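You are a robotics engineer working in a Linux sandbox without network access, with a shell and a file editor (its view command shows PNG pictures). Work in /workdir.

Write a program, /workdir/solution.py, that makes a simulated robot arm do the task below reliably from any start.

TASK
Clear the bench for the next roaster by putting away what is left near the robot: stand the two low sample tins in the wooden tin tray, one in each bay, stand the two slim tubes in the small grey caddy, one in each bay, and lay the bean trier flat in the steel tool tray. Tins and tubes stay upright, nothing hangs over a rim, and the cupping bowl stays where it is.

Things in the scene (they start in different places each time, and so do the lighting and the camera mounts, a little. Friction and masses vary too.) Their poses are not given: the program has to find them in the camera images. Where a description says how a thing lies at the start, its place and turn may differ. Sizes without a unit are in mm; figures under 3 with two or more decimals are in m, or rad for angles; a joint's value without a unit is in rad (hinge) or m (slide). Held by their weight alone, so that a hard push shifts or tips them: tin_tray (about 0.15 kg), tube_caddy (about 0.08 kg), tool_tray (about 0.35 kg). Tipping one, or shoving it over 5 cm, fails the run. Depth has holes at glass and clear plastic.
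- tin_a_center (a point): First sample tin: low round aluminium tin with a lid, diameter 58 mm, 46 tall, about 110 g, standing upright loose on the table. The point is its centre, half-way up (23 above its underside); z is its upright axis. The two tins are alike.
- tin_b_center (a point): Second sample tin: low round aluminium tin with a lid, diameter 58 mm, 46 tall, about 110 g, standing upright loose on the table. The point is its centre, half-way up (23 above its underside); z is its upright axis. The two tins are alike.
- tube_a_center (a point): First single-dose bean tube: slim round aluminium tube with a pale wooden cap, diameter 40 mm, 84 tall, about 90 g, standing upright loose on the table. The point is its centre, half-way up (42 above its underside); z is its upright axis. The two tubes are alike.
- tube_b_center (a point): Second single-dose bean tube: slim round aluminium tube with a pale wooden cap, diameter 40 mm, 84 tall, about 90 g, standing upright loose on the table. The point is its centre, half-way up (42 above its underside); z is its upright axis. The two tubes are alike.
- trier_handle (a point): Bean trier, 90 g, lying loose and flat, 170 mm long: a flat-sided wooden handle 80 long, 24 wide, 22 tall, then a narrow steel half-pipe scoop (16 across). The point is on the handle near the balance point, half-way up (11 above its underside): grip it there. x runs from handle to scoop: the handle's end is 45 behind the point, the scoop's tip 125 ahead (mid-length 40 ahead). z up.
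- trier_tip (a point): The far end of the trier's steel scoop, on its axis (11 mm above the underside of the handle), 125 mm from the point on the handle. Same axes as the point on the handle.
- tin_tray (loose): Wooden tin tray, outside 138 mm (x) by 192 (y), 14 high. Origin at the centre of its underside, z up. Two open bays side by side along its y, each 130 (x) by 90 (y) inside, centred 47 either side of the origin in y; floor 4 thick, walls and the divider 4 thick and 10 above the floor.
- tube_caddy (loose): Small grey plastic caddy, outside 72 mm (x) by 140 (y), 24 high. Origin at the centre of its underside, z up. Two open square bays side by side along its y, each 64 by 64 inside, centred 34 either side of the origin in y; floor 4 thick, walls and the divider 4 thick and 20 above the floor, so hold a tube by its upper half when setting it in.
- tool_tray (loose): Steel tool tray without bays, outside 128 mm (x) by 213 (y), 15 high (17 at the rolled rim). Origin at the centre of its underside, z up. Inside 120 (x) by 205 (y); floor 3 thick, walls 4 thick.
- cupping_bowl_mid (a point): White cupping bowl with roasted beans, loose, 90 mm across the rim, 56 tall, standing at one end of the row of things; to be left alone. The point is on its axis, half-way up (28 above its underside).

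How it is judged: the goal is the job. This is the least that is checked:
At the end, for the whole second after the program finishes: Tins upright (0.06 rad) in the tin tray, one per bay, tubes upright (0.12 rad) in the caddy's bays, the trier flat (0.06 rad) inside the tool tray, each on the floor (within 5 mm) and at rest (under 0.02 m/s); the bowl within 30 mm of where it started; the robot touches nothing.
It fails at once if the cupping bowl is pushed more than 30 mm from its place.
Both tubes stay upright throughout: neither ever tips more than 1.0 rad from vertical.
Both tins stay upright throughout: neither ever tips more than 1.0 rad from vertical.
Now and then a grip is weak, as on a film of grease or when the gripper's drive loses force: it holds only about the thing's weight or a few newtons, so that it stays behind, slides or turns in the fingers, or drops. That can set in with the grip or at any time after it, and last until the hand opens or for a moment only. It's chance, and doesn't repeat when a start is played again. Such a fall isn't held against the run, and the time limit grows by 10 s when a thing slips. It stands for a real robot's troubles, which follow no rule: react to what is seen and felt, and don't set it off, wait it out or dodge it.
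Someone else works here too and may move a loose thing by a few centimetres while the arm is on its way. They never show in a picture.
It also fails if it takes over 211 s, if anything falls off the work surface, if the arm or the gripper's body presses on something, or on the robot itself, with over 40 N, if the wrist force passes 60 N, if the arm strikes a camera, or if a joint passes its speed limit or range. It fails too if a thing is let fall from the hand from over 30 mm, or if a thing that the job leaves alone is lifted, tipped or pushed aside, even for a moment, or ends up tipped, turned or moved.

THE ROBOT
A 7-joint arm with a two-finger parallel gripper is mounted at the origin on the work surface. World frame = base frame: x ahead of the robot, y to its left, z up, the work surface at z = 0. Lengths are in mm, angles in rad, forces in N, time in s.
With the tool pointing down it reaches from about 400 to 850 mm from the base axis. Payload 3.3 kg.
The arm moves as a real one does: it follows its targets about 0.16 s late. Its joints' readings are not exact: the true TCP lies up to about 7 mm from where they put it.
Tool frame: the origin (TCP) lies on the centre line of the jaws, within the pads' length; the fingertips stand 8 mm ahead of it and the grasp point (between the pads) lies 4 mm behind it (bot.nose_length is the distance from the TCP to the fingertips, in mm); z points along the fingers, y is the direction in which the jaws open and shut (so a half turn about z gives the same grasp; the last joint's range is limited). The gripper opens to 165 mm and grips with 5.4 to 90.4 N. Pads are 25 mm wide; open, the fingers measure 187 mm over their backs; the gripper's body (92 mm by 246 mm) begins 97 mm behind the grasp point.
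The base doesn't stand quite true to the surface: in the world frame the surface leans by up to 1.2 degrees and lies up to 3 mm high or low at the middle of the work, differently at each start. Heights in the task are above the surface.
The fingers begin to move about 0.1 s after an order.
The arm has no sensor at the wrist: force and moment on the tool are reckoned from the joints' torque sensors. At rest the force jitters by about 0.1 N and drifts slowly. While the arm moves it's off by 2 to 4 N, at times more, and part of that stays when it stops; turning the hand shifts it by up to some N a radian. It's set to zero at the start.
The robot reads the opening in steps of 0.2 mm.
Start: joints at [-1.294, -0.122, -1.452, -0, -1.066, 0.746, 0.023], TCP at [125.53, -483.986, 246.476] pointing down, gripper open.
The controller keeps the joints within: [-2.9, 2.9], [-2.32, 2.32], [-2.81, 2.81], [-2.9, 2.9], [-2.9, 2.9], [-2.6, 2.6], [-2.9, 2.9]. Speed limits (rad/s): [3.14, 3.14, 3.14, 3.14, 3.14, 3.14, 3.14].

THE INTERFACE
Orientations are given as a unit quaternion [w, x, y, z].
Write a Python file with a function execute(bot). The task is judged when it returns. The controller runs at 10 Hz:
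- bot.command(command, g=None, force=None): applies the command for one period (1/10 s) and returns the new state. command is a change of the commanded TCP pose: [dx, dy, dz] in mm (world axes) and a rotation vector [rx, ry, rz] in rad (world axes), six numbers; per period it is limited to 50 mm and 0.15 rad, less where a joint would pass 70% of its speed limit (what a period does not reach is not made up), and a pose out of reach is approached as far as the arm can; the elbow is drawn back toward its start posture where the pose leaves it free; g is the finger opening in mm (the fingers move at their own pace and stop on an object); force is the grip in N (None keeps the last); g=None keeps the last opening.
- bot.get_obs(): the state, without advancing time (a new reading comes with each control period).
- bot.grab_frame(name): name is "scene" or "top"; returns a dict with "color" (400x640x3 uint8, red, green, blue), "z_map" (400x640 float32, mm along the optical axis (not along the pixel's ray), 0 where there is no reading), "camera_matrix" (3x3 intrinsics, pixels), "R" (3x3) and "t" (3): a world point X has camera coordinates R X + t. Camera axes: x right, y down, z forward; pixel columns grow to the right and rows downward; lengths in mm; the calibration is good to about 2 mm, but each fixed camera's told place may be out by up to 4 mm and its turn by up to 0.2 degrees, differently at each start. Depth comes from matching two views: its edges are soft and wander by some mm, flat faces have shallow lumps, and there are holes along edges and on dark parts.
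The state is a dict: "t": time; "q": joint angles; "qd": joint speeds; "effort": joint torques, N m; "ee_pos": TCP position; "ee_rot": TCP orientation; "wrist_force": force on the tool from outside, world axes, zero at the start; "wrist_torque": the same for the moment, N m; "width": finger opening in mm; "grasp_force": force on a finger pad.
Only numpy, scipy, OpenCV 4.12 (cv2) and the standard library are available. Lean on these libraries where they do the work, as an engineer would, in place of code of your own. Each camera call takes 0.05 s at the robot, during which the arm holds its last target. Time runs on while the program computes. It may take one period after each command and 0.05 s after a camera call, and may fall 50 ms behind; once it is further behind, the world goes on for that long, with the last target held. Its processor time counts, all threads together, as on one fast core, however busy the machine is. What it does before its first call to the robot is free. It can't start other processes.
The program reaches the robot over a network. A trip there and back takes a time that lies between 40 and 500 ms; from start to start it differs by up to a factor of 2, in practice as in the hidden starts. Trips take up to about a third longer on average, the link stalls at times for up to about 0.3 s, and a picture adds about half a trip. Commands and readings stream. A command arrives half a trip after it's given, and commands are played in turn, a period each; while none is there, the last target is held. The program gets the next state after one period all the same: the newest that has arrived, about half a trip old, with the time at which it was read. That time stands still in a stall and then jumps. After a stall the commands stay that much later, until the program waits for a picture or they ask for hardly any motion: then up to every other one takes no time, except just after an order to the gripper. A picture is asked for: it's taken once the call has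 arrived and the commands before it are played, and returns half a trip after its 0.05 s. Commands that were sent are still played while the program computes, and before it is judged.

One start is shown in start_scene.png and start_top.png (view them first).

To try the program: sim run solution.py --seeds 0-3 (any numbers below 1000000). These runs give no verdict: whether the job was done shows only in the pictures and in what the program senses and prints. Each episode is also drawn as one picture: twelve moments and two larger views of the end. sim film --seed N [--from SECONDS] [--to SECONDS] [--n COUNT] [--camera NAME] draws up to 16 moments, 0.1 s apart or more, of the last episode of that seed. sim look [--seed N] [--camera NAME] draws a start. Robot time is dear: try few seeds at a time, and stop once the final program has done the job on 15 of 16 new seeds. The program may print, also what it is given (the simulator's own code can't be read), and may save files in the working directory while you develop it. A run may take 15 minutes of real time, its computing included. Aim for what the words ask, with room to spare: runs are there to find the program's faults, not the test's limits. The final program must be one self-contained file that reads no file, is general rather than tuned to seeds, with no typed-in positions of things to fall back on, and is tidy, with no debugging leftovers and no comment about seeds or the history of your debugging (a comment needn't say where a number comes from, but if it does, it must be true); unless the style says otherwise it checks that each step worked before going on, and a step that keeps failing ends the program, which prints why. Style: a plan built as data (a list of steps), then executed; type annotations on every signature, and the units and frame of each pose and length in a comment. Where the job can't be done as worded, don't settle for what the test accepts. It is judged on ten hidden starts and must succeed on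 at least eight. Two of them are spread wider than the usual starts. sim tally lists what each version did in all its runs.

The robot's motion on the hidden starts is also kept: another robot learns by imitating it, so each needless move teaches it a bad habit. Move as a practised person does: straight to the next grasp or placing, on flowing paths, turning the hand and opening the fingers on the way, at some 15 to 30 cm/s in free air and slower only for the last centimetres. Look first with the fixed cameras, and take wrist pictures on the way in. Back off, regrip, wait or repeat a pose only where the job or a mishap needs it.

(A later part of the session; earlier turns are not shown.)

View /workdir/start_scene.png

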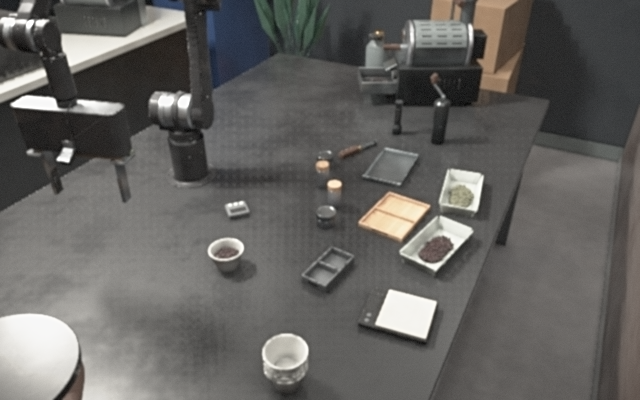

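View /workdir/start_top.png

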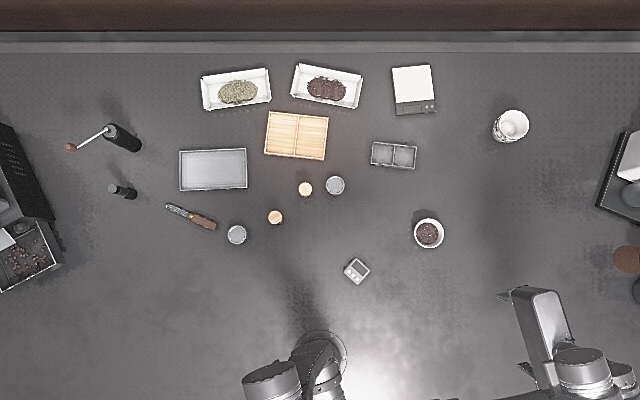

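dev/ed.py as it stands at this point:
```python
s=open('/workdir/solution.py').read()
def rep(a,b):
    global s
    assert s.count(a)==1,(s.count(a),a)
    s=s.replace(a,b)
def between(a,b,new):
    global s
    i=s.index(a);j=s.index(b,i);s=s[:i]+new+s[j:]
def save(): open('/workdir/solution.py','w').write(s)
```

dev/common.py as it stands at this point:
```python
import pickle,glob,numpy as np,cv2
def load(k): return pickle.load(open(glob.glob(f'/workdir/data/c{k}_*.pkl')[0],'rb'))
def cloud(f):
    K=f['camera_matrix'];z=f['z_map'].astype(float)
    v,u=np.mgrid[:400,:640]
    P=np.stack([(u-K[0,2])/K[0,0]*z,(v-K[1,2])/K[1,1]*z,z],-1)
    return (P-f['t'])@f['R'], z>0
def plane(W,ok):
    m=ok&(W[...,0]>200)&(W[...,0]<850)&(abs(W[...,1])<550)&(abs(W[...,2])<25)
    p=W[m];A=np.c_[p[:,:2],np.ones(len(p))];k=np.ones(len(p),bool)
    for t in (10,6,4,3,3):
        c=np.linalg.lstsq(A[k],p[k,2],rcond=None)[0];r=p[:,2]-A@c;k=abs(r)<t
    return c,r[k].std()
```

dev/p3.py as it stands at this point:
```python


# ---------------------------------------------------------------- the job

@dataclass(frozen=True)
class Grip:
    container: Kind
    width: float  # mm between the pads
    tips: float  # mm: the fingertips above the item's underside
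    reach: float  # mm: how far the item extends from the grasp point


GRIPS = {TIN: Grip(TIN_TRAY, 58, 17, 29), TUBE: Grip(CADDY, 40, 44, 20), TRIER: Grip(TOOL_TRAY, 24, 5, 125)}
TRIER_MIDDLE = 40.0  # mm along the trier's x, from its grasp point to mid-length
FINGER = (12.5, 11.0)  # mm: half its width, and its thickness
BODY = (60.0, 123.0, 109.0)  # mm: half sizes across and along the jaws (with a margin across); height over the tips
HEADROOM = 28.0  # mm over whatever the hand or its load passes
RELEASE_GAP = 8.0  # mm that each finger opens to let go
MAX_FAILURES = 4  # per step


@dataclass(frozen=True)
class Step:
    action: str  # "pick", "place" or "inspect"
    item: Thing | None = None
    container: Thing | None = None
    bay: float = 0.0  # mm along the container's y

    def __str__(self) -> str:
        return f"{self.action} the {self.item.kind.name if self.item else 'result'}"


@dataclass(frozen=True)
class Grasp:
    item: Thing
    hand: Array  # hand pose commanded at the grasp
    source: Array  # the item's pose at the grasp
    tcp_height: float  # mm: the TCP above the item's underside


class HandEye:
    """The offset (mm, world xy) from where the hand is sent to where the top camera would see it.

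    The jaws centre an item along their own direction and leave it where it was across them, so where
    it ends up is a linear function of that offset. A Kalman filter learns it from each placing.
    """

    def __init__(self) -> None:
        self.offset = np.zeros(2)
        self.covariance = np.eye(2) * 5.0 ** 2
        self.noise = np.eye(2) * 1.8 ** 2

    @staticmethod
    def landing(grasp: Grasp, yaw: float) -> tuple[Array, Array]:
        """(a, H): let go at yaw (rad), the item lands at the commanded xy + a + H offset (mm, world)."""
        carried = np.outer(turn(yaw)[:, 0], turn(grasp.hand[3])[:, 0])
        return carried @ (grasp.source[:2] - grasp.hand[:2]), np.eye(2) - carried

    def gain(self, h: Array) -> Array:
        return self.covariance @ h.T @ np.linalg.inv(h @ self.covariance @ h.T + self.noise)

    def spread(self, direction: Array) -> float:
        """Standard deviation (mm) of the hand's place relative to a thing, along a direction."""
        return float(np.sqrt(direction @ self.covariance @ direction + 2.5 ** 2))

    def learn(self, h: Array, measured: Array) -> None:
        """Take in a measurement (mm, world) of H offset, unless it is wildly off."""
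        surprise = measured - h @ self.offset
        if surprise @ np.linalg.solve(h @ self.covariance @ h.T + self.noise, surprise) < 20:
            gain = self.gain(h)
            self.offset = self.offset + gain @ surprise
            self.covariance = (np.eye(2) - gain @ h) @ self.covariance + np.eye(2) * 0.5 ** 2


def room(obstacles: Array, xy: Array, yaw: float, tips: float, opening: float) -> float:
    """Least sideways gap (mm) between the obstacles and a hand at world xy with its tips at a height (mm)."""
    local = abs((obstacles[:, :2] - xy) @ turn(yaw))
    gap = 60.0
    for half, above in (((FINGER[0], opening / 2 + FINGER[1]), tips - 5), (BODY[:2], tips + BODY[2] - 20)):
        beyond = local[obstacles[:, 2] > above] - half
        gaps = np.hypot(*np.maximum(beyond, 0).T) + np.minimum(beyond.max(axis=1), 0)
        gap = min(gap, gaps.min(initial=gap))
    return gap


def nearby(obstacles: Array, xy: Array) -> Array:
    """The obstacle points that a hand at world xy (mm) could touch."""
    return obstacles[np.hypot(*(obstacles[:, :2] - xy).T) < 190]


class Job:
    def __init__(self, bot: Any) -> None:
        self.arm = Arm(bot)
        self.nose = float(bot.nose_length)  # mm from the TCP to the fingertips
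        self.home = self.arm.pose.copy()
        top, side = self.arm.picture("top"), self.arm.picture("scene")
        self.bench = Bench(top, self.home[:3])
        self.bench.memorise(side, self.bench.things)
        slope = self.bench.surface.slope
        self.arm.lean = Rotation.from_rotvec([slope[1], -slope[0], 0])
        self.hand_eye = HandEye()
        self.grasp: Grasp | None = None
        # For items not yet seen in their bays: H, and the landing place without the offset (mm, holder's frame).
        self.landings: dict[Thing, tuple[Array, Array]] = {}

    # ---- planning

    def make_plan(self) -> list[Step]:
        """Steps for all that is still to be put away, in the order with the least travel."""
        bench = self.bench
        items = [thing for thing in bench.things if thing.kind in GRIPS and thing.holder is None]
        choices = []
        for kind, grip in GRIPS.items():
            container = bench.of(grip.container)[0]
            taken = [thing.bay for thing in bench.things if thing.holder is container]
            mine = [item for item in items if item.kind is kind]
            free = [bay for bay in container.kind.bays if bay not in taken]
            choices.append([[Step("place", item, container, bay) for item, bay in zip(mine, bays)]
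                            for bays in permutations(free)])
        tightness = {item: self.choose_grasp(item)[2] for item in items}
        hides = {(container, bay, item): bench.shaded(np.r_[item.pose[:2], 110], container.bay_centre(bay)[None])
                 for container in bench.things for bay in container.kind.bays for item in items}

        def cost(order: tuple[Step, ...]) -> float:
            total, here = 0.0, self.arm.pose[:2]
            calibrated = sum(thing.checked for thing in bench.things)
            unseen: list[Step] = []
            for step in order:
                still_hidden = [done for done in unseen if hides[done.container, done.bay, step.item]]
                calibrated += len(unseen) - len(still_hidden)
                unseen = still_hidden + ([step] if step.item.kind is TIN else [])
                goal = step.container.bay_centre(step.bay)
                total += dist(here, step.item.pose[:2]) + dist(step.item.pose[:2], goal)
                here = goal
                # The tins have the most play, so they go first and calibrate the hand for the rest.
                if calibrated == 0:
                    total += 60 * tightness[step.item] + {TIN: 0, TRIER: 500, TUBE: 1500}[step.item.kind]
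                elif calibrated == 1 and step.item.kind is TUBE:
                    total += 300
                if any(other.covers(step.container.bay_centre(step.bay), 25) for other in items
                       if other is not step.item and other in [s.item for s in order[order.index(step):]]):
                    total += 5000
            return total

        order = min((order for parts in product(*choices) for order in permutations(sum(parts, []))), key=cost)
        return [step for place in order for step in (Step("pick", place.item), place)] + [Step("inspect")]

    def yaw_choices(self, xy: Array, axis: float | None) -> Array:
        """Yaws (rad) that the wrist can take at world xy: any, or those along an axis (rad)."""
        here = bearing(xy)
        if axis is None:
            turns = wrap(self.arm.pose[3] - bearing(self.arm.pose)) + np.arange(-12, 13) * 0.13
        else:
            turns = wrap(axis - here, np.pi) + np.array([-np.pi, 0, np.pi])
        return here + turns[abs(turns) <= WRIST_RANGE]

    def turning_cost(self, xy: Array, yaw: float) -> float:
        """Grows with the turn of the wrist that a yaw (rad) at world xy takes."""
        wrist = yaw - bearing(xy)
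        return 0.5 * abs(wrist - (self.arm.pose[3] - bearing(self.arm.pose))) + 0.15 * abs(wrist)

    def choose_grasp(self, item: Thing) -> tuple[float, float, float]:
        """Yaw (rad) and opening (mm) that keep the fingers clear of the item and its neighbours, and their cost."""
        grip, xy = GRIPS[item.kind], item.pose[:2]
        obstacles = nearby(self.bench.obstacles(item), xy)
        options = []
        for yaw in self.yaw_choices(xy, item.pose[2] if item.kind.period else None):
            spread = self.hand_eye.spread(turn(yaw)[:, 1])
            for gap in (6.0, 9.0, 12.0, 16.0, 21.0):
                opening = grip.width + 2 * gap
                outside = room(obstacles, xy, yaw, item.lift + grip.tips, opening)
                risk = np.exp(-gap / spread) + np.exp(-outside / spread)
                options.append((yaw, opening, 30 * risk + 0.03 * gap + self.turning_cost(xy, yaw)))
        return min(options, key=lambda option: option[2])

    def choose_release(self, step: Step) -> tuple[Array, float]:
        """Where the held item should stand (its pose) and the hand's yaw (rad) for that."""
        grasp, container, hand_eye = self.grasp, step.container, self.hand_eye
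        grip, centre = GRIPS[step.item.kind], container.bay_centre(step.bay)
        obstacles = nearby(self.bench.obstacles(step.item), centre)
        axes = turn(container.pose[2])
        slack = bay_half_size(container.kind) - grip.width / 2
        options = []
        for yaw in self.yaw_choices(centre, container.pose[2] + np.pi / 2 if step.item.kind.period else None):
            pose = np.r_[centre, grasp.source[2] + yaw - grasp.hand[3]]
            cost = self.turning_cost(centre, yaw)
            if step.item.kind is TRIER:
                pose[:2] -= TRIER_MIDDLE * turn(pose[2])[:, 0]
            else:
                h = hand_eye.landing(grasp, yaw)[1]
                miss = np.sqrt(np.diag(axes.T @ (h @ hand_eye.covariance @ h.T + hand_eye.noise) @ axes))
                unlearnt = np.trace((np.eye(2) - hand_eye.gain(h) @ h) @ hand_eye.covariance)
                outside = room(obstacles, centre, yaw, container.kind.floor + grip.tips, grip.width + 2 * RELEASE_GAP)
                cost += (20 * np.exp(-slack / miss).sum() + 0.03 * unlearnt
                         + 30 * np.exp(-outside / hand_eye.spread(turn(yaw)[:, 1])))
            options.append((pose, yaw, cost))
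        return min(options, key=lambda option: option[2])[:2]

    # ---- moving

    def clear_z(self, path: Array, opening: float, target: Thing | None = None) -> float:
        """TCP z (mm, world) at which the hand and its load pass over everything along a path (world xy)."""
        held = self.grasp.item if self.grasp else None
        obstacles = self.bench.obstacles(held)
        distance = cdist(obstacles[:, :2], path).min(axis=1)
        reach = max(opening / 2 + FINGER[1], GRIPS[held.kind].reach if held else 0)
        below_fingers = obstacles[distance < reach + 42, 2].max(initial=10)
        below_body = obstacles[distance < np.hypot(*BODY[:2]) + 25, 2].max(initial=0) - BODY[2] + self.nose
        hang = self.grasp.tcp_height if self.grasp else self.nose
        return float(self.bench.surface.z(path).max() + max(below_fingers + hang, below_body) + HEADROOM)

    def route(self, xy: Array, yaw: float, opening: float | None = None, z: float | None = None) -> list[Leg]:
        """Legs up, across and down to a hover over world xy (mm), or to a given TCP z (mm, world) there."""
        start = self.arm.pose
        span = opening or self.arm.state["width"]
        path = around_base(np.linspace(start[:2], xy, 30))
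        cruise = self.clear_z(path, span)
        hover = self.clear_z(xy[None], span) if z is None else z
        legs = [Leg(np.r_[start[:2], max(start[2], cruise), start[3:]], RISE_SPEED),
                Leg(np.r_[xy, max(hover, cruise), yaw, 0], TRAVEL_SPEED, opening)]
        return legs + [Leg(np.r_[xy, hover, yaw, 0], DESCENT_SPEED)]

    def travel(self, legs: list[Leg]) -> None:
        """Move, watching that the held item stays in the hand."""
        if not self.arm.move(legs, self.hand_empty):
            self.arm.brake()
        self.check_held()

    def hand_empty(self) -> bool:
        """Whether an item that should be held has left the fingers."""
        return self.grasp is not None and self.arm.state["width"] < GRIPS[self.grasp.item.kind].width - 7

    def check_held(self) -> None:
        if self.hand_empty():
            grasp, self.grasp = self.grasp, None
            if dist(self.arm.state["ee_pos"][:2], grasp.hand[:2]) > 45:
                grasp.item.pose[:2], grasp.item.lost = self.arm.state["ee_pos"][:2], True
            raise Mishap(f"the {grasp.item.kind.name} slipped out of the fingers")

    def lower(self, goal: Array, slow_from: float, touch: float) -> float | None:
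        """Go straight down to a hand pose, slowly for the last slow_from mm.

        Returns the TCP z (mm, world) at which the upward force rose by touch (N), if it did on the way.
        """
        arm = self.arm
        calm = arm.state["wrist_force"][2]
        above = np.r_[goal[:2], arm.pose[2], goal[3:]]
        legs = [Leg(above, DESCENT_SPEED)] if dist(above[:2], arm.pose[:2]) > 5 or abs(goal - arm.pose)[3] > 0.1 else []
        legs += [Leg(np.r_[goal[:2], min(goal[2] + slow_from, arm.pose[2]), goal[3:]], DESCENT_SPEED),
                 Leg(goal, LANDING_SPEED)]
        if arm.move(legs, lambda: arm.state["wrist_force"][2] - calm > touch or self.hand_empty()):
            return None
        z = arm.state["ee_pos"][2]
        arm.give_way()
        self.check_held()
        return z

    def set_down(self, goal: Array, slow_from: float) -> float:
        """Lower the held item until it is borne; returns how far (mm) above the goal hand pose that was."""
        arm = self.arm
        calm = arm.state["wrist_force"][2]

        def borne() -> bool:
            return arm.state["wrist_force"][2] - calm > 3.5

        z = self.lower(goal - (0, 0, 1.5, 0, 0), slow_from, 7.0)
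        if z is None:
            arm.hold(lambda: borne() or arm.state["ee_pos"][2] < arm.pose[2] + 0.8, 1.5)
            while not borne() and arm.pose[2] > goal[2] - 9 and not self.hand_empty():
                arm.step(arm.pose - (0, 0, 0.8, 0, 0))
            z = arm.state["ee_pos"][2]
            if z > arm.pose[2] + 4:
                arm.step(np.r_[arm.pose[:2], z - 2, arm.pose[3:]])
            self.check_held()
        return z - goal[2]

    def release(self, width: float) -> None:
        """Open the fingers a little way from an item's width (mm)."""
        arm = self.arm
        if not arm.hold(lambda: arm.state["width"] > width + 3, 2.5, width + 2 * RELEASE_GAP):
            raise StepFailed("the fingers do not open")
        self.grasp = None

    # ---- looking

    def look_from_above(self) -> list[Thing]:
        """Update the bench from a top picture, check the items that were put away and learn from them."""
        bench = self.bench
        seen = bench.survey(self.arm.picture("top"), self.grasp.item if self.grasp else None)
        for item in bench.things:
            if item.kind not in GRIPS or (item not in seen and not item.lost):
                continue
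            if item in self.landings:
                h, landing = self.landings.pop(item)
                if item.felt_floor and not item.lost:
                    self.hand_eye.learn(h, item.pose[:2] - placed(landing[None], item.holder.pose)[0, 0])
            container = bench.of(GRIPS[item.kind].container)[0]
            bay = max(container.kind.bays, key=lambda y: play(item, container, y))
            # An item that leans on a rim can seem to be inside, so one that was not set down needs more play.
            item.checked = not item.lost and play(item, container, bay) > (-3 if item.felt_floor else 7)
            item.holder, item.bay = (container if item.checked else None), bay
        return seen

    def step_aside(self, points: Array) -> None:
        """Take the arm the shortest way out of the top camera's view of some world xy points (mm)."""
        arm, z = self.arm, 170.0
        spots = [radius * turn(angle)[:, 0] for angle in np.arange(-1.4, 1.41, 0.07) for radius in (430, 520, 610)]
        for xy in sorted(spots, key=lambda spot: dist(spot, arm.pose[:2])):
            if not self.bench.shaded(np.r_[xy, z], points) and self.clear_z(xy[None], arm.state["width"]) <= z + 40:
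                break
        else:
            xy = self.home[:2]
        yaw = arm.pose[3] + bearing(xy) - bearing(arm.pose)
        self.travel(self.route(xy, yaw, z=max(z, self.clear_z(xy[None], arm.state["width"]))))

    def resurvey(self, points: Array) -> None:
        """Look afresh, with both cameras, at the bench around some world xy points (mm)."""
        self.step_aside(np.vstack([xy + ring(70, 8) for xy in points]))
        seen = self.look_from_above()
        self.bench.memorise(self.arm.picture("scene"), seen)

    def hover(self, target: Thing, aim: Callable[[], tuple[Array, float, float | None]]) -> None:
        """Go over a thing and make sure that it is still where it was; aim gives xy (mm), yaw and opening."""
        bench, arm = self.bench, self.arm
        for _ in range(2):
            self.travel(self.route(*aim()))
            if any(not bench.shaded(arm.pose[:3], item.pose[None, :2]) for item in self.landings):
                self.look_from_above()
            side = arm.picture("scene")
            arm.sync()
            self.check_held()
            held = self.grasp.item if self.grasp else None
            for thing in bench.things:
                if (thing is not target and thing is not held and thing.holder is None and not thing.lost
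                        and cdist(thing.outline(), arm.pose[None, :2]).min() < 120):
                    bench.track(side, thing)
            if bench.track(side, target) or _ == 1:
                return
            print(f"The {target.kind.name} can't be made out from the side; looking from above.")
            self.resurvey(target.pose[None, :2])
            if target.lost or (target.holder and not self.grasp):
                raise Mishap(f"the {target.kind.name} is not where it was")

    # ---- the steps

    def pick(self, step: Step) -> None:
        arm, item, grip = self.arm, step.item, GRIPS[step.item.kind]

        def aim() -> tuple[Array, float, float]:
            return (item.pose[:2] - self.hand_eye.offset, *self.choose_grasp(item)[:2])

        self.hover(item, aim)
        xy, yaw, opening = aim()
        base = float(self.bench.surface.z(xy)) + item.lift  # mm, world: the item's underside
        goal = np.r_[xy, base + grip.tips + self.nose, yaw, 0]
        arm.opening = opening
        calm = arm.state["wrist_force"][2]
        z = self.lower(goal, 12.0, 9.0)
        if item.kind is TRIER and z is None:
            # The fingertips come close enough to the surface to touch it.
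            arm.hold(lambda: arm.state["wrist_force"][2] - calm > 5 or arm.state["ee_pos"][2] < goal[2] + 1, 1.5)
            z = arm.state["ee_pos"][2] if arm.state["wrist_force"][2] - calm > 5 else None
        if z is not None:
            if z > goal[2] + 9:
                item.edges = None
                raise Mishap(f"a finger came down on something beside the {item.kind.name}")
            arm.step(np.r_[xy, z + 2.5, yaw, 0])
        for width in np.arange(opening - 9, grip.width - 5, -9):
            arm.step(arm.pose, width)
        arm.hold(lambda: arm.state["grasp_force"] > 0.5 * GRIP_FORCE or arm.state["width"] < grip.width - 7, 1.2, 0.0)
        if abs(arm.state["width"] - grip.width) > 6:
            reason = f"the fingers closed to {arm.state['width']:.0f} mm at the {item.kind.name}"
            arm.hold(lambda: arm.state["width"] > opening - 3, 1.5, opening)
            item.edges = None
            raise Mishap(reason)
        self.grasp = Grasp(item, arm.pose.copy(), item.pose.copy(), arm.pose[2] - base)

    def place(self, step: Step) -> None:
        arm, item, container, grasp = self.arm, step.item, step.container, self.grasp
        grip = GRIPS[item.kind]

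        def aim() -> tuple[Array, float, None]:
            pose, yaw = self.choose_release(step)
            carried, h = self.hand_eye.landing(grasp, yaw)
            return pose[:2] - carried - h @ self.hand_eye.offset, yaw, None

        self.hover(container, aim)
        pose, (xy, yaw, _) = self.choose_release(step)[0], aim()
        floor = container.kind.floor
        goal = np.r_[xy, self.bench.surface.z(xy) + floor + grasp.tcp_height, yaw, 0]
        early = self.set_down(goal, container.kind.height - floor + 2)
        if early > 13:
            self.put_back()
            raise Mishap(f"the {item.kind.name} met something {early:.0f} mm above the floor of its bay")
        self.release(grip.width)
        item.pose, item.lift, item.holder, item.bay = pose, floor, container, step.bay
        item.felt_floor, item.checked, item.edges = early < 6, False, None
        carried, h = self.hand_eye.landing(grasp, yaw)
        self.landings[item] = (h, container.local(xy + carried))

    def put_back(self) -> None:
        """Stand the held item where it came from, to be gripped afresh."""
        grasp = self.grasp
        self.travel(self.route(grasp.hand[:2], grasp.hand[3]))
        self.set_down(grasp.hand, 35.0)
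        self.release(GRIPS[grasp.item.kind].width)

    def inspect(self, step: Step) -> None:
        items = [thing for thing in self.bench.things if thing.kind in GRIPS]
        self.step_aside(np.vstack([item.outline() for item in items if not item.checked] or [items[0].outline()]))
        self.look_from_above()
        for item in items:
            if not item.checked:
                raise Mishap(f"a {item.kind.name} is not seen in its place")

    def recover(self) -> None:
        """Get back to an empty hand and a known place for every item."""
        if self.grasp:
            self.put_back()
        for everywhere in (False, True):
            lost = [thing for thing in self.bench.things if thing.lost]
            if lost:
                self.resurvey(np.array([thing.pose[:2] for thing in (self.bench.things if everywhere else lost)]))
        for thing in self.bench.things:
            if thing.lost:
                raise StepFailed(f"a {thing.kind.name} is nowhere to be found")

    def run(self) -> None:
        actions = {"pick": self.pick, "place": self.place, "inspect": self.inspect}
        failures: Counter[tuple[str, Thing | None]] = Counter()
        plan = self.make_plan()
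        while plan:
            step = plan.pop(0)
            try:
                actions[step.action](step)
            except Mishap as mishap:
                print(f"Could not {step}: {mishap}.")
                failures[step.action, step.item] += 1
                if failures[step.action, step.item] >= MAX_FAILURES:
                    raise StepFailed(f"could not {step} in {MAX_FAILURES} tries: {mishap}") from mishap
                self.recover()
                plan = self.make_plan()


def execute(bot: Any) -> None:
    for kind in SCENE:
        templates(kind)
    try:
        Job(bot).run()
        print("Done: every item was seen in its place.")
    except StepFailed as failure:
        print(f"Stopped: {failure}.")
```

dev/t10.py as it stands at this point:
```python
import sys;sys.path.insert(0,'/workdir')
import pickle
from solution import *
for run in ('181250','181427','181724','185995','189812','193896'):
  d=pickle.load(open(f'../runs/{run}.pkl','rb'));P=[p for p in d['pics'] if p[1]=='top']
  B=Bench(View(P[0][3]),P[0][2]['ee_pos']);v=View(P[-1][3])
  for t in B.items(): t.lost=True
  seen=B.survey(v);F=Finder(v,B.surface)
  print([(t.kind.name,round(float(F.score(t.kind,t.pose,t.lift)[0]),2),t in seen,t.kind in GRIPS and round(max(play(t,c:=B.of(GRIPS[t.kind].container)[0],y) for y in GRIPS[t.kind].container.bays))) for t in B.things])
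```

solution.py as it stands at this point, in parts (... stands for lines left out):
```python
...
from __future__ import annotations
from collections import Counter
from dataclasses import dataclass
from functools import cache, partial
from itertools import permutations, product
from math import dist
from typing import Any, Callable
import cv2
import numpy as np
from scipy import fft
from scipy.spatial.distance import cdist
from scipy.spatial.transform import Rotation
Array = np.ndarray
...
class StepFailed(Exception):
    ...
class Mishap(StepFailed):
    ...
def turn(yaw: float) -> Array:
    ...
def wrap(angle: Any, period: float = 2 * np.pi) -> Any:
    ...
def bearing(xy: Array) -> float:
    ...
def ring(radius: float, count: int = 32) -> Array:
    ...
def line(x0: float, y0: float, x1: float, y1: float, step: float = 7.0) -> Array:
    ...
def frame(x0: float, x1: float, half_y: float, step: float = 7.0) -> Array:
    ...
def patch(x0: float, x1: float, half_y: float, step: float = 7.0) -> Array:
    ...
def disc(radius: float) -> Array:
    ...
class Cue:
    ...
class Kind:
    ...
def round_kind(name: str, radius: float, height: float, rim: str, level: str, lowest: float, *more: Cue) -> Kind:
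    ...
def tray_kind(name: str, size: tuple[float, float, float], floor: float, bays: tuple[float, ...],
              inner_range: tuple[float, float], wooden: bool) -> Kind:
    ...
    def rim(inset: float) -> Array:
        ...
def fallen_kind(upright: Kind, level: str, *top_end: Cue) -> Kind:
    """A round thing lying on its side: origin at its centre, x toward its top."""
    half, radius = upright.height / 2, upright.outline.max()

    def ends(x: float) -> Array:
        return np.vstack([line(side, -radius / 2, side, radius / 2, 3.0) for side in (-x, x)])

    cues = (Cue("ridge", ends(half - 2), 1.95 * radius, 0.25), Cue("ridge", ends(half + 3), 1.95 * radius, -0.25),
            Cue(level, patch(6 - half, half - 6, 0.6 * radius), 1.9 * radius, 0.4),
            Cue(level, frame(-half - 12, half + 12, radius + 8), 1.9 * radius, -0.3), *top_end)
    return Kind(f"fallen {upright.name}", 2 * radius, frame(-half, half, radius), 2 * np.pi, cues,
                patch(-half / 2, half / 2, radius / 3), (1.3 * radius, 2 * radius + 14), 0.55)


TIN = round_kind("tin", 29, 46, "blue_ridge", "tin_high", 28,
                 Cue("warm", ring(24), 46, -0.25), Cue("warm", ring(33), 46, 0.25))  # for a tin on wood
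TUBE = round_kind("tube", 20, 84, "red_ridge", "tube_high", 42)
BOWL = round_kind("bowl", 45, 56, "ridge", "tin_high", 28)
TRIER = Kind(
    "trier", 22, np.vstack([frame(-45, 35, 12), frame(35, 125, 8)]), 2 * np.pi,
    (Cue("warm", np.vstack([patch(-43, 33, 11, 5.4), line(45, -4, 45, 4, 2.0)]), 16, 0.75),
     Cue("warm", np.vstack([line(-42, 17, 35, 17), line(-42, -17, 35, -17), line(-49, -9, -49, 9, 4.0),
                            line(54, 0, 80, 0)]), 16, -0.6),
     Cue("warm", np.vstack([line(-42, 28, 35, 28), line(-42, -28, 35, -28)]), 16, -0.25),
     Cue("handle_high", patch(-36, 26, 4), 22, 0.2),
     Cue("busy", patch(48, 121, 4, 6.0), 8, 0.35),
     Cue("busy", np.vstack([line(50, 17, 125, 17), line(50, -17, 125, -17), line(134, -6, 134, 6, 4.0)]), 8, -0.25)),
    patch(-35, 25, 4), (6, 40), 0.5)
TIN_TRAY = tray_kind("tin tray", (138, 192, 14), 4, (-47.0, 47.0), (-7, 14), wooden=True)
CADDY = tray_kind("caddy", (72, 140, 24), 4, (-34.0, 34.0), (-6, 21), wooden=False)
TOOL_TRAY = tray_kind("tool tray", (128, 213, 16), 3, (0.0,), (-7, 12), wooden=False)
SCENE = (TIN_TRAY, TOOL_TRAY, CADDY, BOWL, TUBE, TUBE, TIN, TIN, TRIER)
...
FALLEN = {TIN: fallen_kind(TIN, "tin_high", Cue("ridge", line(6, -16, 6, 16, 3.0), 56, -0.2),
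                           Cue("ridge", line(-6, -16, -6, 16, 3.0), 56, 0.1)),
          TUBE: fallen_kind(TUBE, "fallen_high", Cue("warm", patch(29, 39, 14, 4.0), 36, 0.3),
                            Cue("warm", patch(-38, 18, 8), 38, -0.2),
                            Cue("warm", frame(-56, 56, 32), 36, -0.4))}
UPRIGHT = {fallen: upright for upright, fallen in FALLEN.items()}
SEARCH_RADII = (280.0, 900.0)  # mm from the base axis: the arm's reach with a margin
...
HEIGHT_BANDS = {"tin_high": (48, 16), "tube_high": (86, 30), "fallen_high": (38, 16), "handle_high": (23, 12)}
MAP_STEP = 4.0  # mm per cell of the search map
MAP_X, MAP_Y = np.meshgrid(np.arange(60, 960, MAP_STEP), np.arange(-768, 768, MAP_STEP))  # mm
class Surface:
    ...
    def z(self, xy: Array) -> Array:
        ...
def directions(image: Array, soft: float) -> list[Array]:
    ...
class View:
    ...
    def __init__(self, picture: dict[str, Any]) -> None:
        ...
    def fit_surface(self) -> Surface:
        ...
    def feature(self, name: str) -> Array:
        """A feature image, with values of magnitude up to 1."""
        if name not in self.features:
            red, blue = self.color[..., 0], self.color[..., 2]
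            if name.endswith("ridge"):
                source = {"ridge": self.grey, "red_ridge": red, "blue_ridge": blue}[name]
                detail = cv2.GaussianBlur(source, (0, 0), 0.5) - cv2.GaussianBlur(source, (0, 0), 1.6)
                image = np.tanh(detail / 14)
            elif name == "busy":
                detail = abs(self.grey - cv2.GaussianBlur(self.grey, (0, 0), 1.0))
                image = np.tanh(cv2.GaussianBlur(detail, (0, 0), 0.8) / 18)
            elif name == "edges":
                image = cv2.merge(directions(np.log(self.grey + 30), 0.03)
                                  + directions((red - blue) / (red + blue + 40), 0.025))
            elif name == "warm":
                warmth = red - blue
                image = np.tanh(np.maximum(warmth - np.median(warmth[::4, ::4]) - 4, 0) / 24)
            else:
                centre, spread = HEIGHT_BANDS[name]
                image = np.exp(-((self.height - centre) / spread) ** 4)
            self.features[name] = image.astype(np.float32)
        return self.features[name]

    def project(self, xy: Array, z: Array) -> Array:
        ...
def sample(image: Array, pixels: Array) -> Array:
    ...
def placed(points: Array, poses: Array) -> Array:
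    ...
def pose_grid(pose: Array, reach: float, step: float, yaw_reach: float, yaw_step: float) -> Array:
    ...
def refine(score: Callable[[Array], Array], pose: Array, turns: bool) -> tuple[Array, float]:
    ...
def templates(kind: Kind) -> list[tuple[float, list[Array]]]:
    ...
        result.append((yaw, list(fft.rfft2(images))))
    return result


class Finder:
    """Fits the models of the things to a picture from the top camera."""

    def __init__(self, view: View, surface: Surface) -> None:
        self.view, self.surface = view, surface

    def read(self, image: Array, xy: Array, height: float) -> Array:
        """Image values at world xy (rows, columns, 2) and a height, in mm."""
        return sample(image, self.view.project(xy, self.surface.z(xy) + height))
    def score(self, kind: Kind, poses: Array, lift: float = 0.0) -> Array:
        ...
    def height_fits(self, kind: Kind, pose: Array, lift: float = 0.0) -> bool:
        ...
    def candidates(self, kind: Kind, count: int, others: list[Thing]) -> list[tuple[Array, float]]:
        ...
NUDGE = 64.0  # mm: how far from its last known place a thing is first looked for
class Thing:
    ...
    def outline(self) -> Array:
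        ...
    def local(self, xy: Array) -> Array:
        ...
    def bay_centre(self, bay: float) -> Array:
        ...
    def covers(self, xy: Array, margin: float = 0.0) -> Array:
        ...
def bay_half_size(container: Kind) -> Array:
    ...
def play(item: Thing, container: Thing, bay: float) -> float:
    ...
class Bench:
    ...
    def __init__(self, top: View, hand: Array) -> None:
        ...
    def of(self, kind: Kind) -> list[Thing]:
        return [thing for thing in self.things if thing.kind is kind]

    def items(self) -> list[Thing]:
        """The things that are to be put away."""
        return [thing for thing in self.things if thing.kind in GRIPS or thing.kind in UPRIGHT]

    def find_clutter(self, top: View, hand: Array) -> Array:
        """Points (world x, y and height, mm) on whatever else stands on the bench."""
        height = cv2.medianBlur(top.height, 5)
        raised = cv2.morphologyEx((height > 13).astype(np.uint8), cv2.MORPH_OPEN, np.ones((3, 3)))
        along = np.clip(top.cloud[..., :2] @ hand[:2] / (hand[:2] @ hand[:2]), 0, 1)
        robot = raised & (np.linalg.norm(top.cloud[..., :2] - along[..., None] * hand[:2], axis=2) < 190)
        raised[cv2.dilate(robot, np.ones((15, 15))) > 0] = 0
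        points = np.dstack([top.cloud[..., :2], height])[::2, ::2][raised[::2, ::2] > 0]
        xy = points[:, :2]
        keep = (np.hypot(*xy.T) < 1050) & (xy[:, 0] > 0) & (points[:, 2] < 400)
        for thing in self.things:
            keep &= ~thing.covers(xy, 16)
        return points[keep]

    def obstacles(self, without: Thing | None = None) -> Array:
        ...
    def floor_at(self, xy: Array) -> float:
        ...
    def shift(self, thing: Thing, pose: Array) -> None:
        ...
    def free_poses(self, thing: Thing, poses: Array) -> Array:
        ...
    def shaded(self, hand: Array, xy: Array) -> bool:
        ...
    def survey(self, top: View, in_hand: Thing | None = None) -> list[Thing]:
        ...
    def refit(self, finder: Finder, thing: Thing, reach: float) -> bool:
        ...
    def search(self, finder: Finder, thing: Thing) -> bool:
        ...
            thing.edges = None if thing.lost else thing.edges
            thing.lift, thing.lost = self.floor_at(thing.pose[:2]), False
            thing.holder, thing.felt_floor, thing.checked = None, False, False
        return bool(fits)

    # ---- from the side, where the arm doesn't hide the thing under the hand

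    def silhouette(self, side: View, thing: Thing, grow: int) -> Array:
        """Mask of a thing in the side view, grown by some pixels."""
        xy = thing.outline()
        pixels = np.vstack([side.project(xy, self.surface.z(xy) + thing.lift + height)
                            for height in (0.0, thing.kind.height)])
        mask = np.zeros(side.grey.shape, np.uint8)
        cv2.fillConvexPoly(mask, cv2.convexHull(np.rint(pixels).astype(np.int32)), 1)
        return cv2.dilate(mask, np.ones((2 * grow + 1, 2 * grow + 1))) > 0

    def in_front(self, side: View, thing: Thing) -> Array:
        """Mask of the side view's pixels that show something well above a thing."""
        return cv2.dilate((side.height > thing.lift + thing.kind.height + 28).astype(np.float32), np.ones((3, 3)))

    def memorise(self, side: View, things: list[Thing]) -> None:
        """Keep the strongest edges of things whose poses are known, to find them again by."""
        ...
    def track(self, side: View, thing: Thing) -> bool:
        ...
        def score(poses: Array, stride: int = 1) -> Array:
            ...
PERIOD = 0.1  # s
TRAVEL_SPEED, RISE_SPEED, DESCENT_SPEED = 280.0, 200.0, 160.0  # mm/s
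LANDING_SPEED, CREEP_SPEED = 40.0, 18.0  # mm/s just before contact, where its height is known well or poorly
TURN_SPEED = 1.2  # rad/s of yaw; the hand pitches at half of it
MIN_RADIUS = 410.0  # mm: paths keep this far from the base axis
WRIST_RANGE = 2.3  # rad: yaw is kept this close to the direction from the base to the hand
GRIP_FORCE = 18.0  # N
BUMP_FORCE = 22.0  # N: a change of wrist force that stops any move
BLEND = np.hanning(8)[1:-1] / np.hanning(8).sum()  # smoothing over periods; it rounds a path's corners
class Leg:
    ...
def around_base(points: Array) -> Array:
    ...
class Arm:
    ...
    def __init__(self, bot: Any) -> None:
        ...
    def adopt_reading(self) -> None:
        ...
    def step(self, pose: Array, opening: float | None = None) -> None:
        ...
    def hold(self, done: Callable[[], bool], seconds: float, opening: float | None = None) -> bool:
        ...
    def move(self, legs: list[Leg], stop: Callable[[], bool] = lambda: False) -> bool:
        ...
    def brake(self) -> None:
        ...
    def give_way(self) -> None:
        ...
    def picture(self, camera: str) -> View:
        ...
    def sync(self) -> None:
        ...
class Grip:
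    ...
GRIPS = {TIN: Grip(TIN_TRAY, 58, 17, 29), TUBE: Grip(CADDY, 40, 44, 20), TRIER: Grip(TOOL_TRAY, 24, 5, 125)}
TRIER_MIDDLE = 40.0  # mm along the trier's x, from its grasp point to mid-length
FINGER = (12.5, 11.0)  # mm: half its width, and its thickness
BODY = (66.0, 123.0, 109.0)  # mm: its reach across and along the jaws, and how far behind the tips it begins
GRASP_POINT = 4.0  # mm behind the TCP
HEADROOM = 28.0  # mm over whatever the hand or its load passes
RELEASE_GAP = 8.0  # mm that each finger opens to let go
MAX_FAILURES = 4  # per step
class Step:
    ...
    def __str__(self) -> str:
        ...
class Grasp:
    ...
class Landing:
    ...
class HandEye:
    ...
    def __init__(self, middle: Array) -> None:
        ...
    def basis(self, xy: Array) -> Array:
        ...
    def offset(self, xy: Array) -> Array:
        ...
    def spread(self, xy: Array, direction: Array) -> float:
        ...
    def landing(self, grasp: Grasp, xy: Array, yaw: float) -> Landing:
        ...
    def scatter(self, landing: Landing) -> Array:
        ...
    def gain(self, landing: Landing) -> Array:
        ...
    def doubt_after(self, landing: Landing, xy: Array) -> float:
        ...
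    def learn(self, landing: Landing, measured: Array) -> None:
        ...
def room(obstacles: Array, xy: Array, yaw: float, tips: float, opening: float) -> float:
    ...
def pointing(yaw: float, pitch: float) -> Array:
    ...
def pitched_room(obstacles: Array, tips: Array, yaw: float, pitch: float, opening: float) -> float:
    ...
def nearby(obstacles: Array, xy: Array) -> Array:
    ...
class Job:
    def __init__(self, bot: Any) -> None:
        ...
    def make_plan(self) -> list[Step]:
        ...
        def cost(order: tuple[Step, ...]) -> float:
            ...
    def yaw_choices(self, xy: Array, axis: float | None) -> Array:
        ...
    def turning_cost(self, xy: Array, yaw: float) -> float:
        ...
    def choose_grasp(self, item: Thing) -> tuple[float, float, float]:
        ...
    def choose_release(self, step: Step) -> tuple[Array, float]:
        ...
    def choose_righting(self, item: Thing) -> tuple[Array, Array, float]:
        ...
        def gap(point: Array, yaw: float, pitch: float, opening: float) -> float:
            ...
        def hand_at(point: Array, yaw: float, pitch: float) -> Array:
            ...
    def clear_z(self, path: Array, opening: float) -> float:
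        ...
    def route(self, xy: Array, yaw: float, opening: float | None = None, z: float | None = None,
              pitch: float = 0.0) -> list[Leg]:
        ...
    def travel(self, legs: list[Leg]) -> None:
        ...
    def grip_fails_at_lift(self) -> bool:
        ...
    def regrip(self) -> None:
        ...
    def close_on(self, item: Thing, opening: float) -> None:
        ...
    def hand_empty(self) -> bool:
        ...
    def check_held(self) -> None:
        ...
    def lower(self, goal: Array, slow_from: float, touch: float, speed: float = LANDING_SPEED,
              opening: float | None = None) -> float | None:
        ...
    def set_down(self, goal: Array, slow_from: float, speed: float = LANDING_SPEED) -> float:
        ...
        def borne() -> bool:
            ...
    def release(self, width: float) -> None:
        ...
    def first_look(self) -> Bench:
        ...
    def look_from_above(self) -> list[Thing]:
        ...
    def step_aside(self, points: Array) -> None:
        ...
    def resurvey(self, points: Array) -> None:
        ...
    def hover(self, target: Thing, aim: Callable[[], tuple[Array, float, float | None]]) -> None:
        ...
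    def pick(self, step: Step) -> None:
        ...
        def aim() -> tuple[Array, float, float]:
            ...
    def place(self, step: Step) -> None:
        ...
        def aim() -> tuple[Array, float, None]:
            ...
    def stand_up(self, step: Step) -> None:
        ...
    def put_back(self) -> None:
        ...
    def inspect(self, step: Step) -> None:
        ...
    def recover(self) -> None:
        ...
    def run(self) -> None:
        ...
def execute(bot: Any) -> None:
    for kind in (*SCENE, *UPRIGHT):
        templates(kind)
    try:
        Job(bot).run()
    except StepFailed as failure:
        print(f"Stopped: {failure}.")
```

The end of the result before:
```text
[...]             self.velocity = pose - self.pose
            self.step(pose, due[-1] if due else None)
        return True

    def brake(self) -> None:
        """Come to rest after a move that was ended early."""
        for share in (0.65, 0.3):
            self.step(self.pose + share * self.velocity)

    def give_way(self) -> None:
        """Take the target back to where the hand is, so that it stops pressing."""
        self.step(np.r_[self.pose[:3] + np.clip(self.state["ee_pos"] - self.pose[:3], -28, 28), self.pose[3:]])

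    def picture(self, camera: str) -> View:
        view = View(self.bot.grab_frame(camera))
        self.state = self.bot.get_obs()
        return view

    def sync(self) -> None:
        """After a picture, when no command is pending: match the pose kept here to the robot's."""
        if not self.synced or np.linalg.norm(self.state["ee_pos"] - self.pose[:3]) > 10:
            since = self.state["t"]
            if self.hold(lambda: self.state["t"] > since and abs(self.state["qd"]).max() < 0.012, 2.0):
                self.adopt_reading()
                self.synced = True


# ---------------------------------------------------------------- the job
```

```bash
cd /workdir/dev; python3 - <<'E'
from ed import *
rep('''        raised[cv2.dilate(robot, np.ones((15, 15))) > 0] = 0
''','''        raised[cv2.dilate(robot, np.ones((15, 15))) > 0] = 0
        for thing in self.things:
            raised[self.silhouette(top, thing, 6)] = 0
''')
rep('''        keep = (np.hypot(*xy.T) < 1050) & (xy[:, 0] > 0) & (points[:, 2] < 400)
        for thing in self.things:
            keep &= ~thing.covers(xy, 16)
        return points[keep]
''','''        return points[(np.hypot(*xy.T) < 1050) & (xy[:, 0] > 0) & (points[:, 2] < 400)]
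''')
i=s.index("    def silhouette(");j=s.index("    def in_front(");f=s[i:j];rep(f,'')
f=f.replace("side: View","view: View").replace("side.","view.").replace("in the side view","in a picture")
rep("    def find_clutter(",f+"    def find_clutter(")
rep("    for kind in (*SCENE, *UPRIGHT):\n","    for kind in SCENE:\n")
rep("(1.3 * radius, 2 * radius + 14), 0.55)","(1.3 * radius, 2 * radius + 14), 0.6)")
rep('''        """A feature image, with values of magnitude up to 1."""''','''        """A feature image, with values of magnitude up to 1.

        "ridge": brighter than the close surroundings; "busy": fine detail; "edges": gradient directions
        of brightness and hue; "warm": wood-coloured; the others: within one of the HEIGHT_BANDS.
        """''')
save()
E
cat > t11.py <<'E'
import sys;sys.path.insert(0,'/workdir')
from common import *
from solution import *
import io,contextlib,collections
for k in range(22):
    d=load(k);B=Bench(View(d['top']),d['obs']['ee_pos']);c=B.clutter;B.memorise(View(d['scene']),B.things)
    print([int(t.covers(c[:,:2],35).sum()) for t in B.things],[t.edges and len(t.edges[0]) for t in B.things if not t.edges or len(t.edges[0])<160],end=' ')
print()
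res=collections.defaultdict(list)
for run in ('181250','181427','181724','185995','189812'):
  d=pickle.load(open(f'../runs/{run}.pkl','rb'));P=d['pics']
  B=Bench(View(P[0][3]),P[0][2]['ee_pos']);B.memorise(View(P[1][3]),B.things)
  for p in P[2:]:
    if p[1]!='scene' or p[2]['ee_pos'][2]>168: continue
    v=View(p[3]);xy=p[2]['ee_pos'][:2];held=p[2]['grasp_force']>1
    c=[t for t in B.things if t.covers(xy,0) and bool(t.kind.bays)==held]
    if not c: continue
    t=c[0];q=t.pose.copy()
    for r,a in [(0,0)]+[(r,a) for r in (12,20,45) for a in (0,1.57,3.14,4.71)]:
        t.pose=q+np.r_[r*turn(q[2]+a)[:,0],0]
        with contextlib.redirect_stdout(io.StringIO()): ok=B.track(v,t)
        res[t.kind.name,r].append(dist(t.pose[:2],q[:2]) if ok else -1)
    t.pose=q
for k,v in sorted(res.items()): v=np.array(v);print(k,len(v),'unsure',(v<0).sum(),'off>3',v[v>3].round(0))
E
python3 t11.py
```

```text
[0, 0, 0, 0, 0, 0, 0, 0, 0] [] [0, 0, 0, 0, 0, 0, 0, 0, 0] [] [0, 0, 0, 0, 0, 0, 0, 0, 0] [] [0, 0, 0, 0, 0, 0, 0, 0, 0] [] [0, 0, 0, 0, 0, 0, 0, 0, 0] [] [0, 0, 0, 0, 0, 0, 0, 0, 0] [] [0, 0, 0, 0, 0, 0, 0, 0, 0] [] [0, 0, 0, 0, 0, 0, 0, 0, 0] [] [0, 0, 0, 0, 0, 0, 0, 0, 0] [] [0, 0, 0, 0, 0, 0, 0, 0, 0] [] [0, 0, 0, 0, 0, 0, 0, 0, 0] [] [0, 0, 0, 0, 0, 0, 0, 0, 0] [] [0, 0, 0, 0, 0, 0, 0, 0, 0] [] [0, 0, 0, 0, 0, 0, 0, 0, 0] [] [0, 0, 0, 0, 0, 0, 0, 0, 0] [] [0, 0, 0, 0, 0, 0, 0, 0, 0] [] [0, 0, 0, 0, 0, 0, 0, 0, 0] [] [0, 0, 0, 0, 0, 0, 0, 0, 0] [] [0, 0, 0, 0, 0, 0, 0, 0, 0] [] [0, 0, 0, 0, 0, 0, 0, 0, 0] [] [0, 0, 0, 0, 0, 0, 0, 0, 0] [] [0, 0, 0, 0, 0, 0, 0, 0, 0] [] 
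('caddy', 0) 8 unsure 0 off>3 []
('caddy', 12) 32 unsure 0 off>3 []
('caddy', 20) 32 unsure 0 off>3 []
('caddy', 45) 32 unsure 0 off>3 []
('tin', 0) 10 unsure 0 off>3 [25. 20.  7.]
('tin', 12) 40 unsure 0 off>3 [25. 25. 25. 25. 20. 20. 20. 19.  7.  7.  7.  7.]
('tin', 20) 40 unsure 0 off>3 [25. 25. 25. 25. 20. 20. 20. 20.  7.  7.  7.  7.]
('tin', 45) 40 unsure 0 off>3 [25. 26. 26. 26. 20. 20. 20. 19.  7.  7.  7.  7.]
('tin tray', 0) 10 unsure 0 off>3 []
('tin tray', 12) 40 unsure 0 off>3 []
('tin tray', 20) 40 unsure 0 off>3 []
('tin tray', 45) 40 unsure 0 off>3 []
('tool tray', 0) 5 unsure 0 off>3 []
('tool tray', 12) 20 unsure 0 off>3 []
('tool tray', 20) 20 unsure 0 off>3 []
('tool tray', 45) 20 unsure 0 off>3 []
('trier', 0) 5 unsure 0 off>3 []
('trier', 12) 20 unsure 0 off>3 []
('trier', 20) 20 unsure 0 off>3 []
('trier', 45) 20 unsure 0 off>3 []
('tube', 0) 11 unsure 0 off>3 []
('tube', 12) 44 unsure 0 off>3 []
('tube', 20) 44 unsure 0 off>3 []
('tube', 45) 44 unsure 0 off>3 []
```

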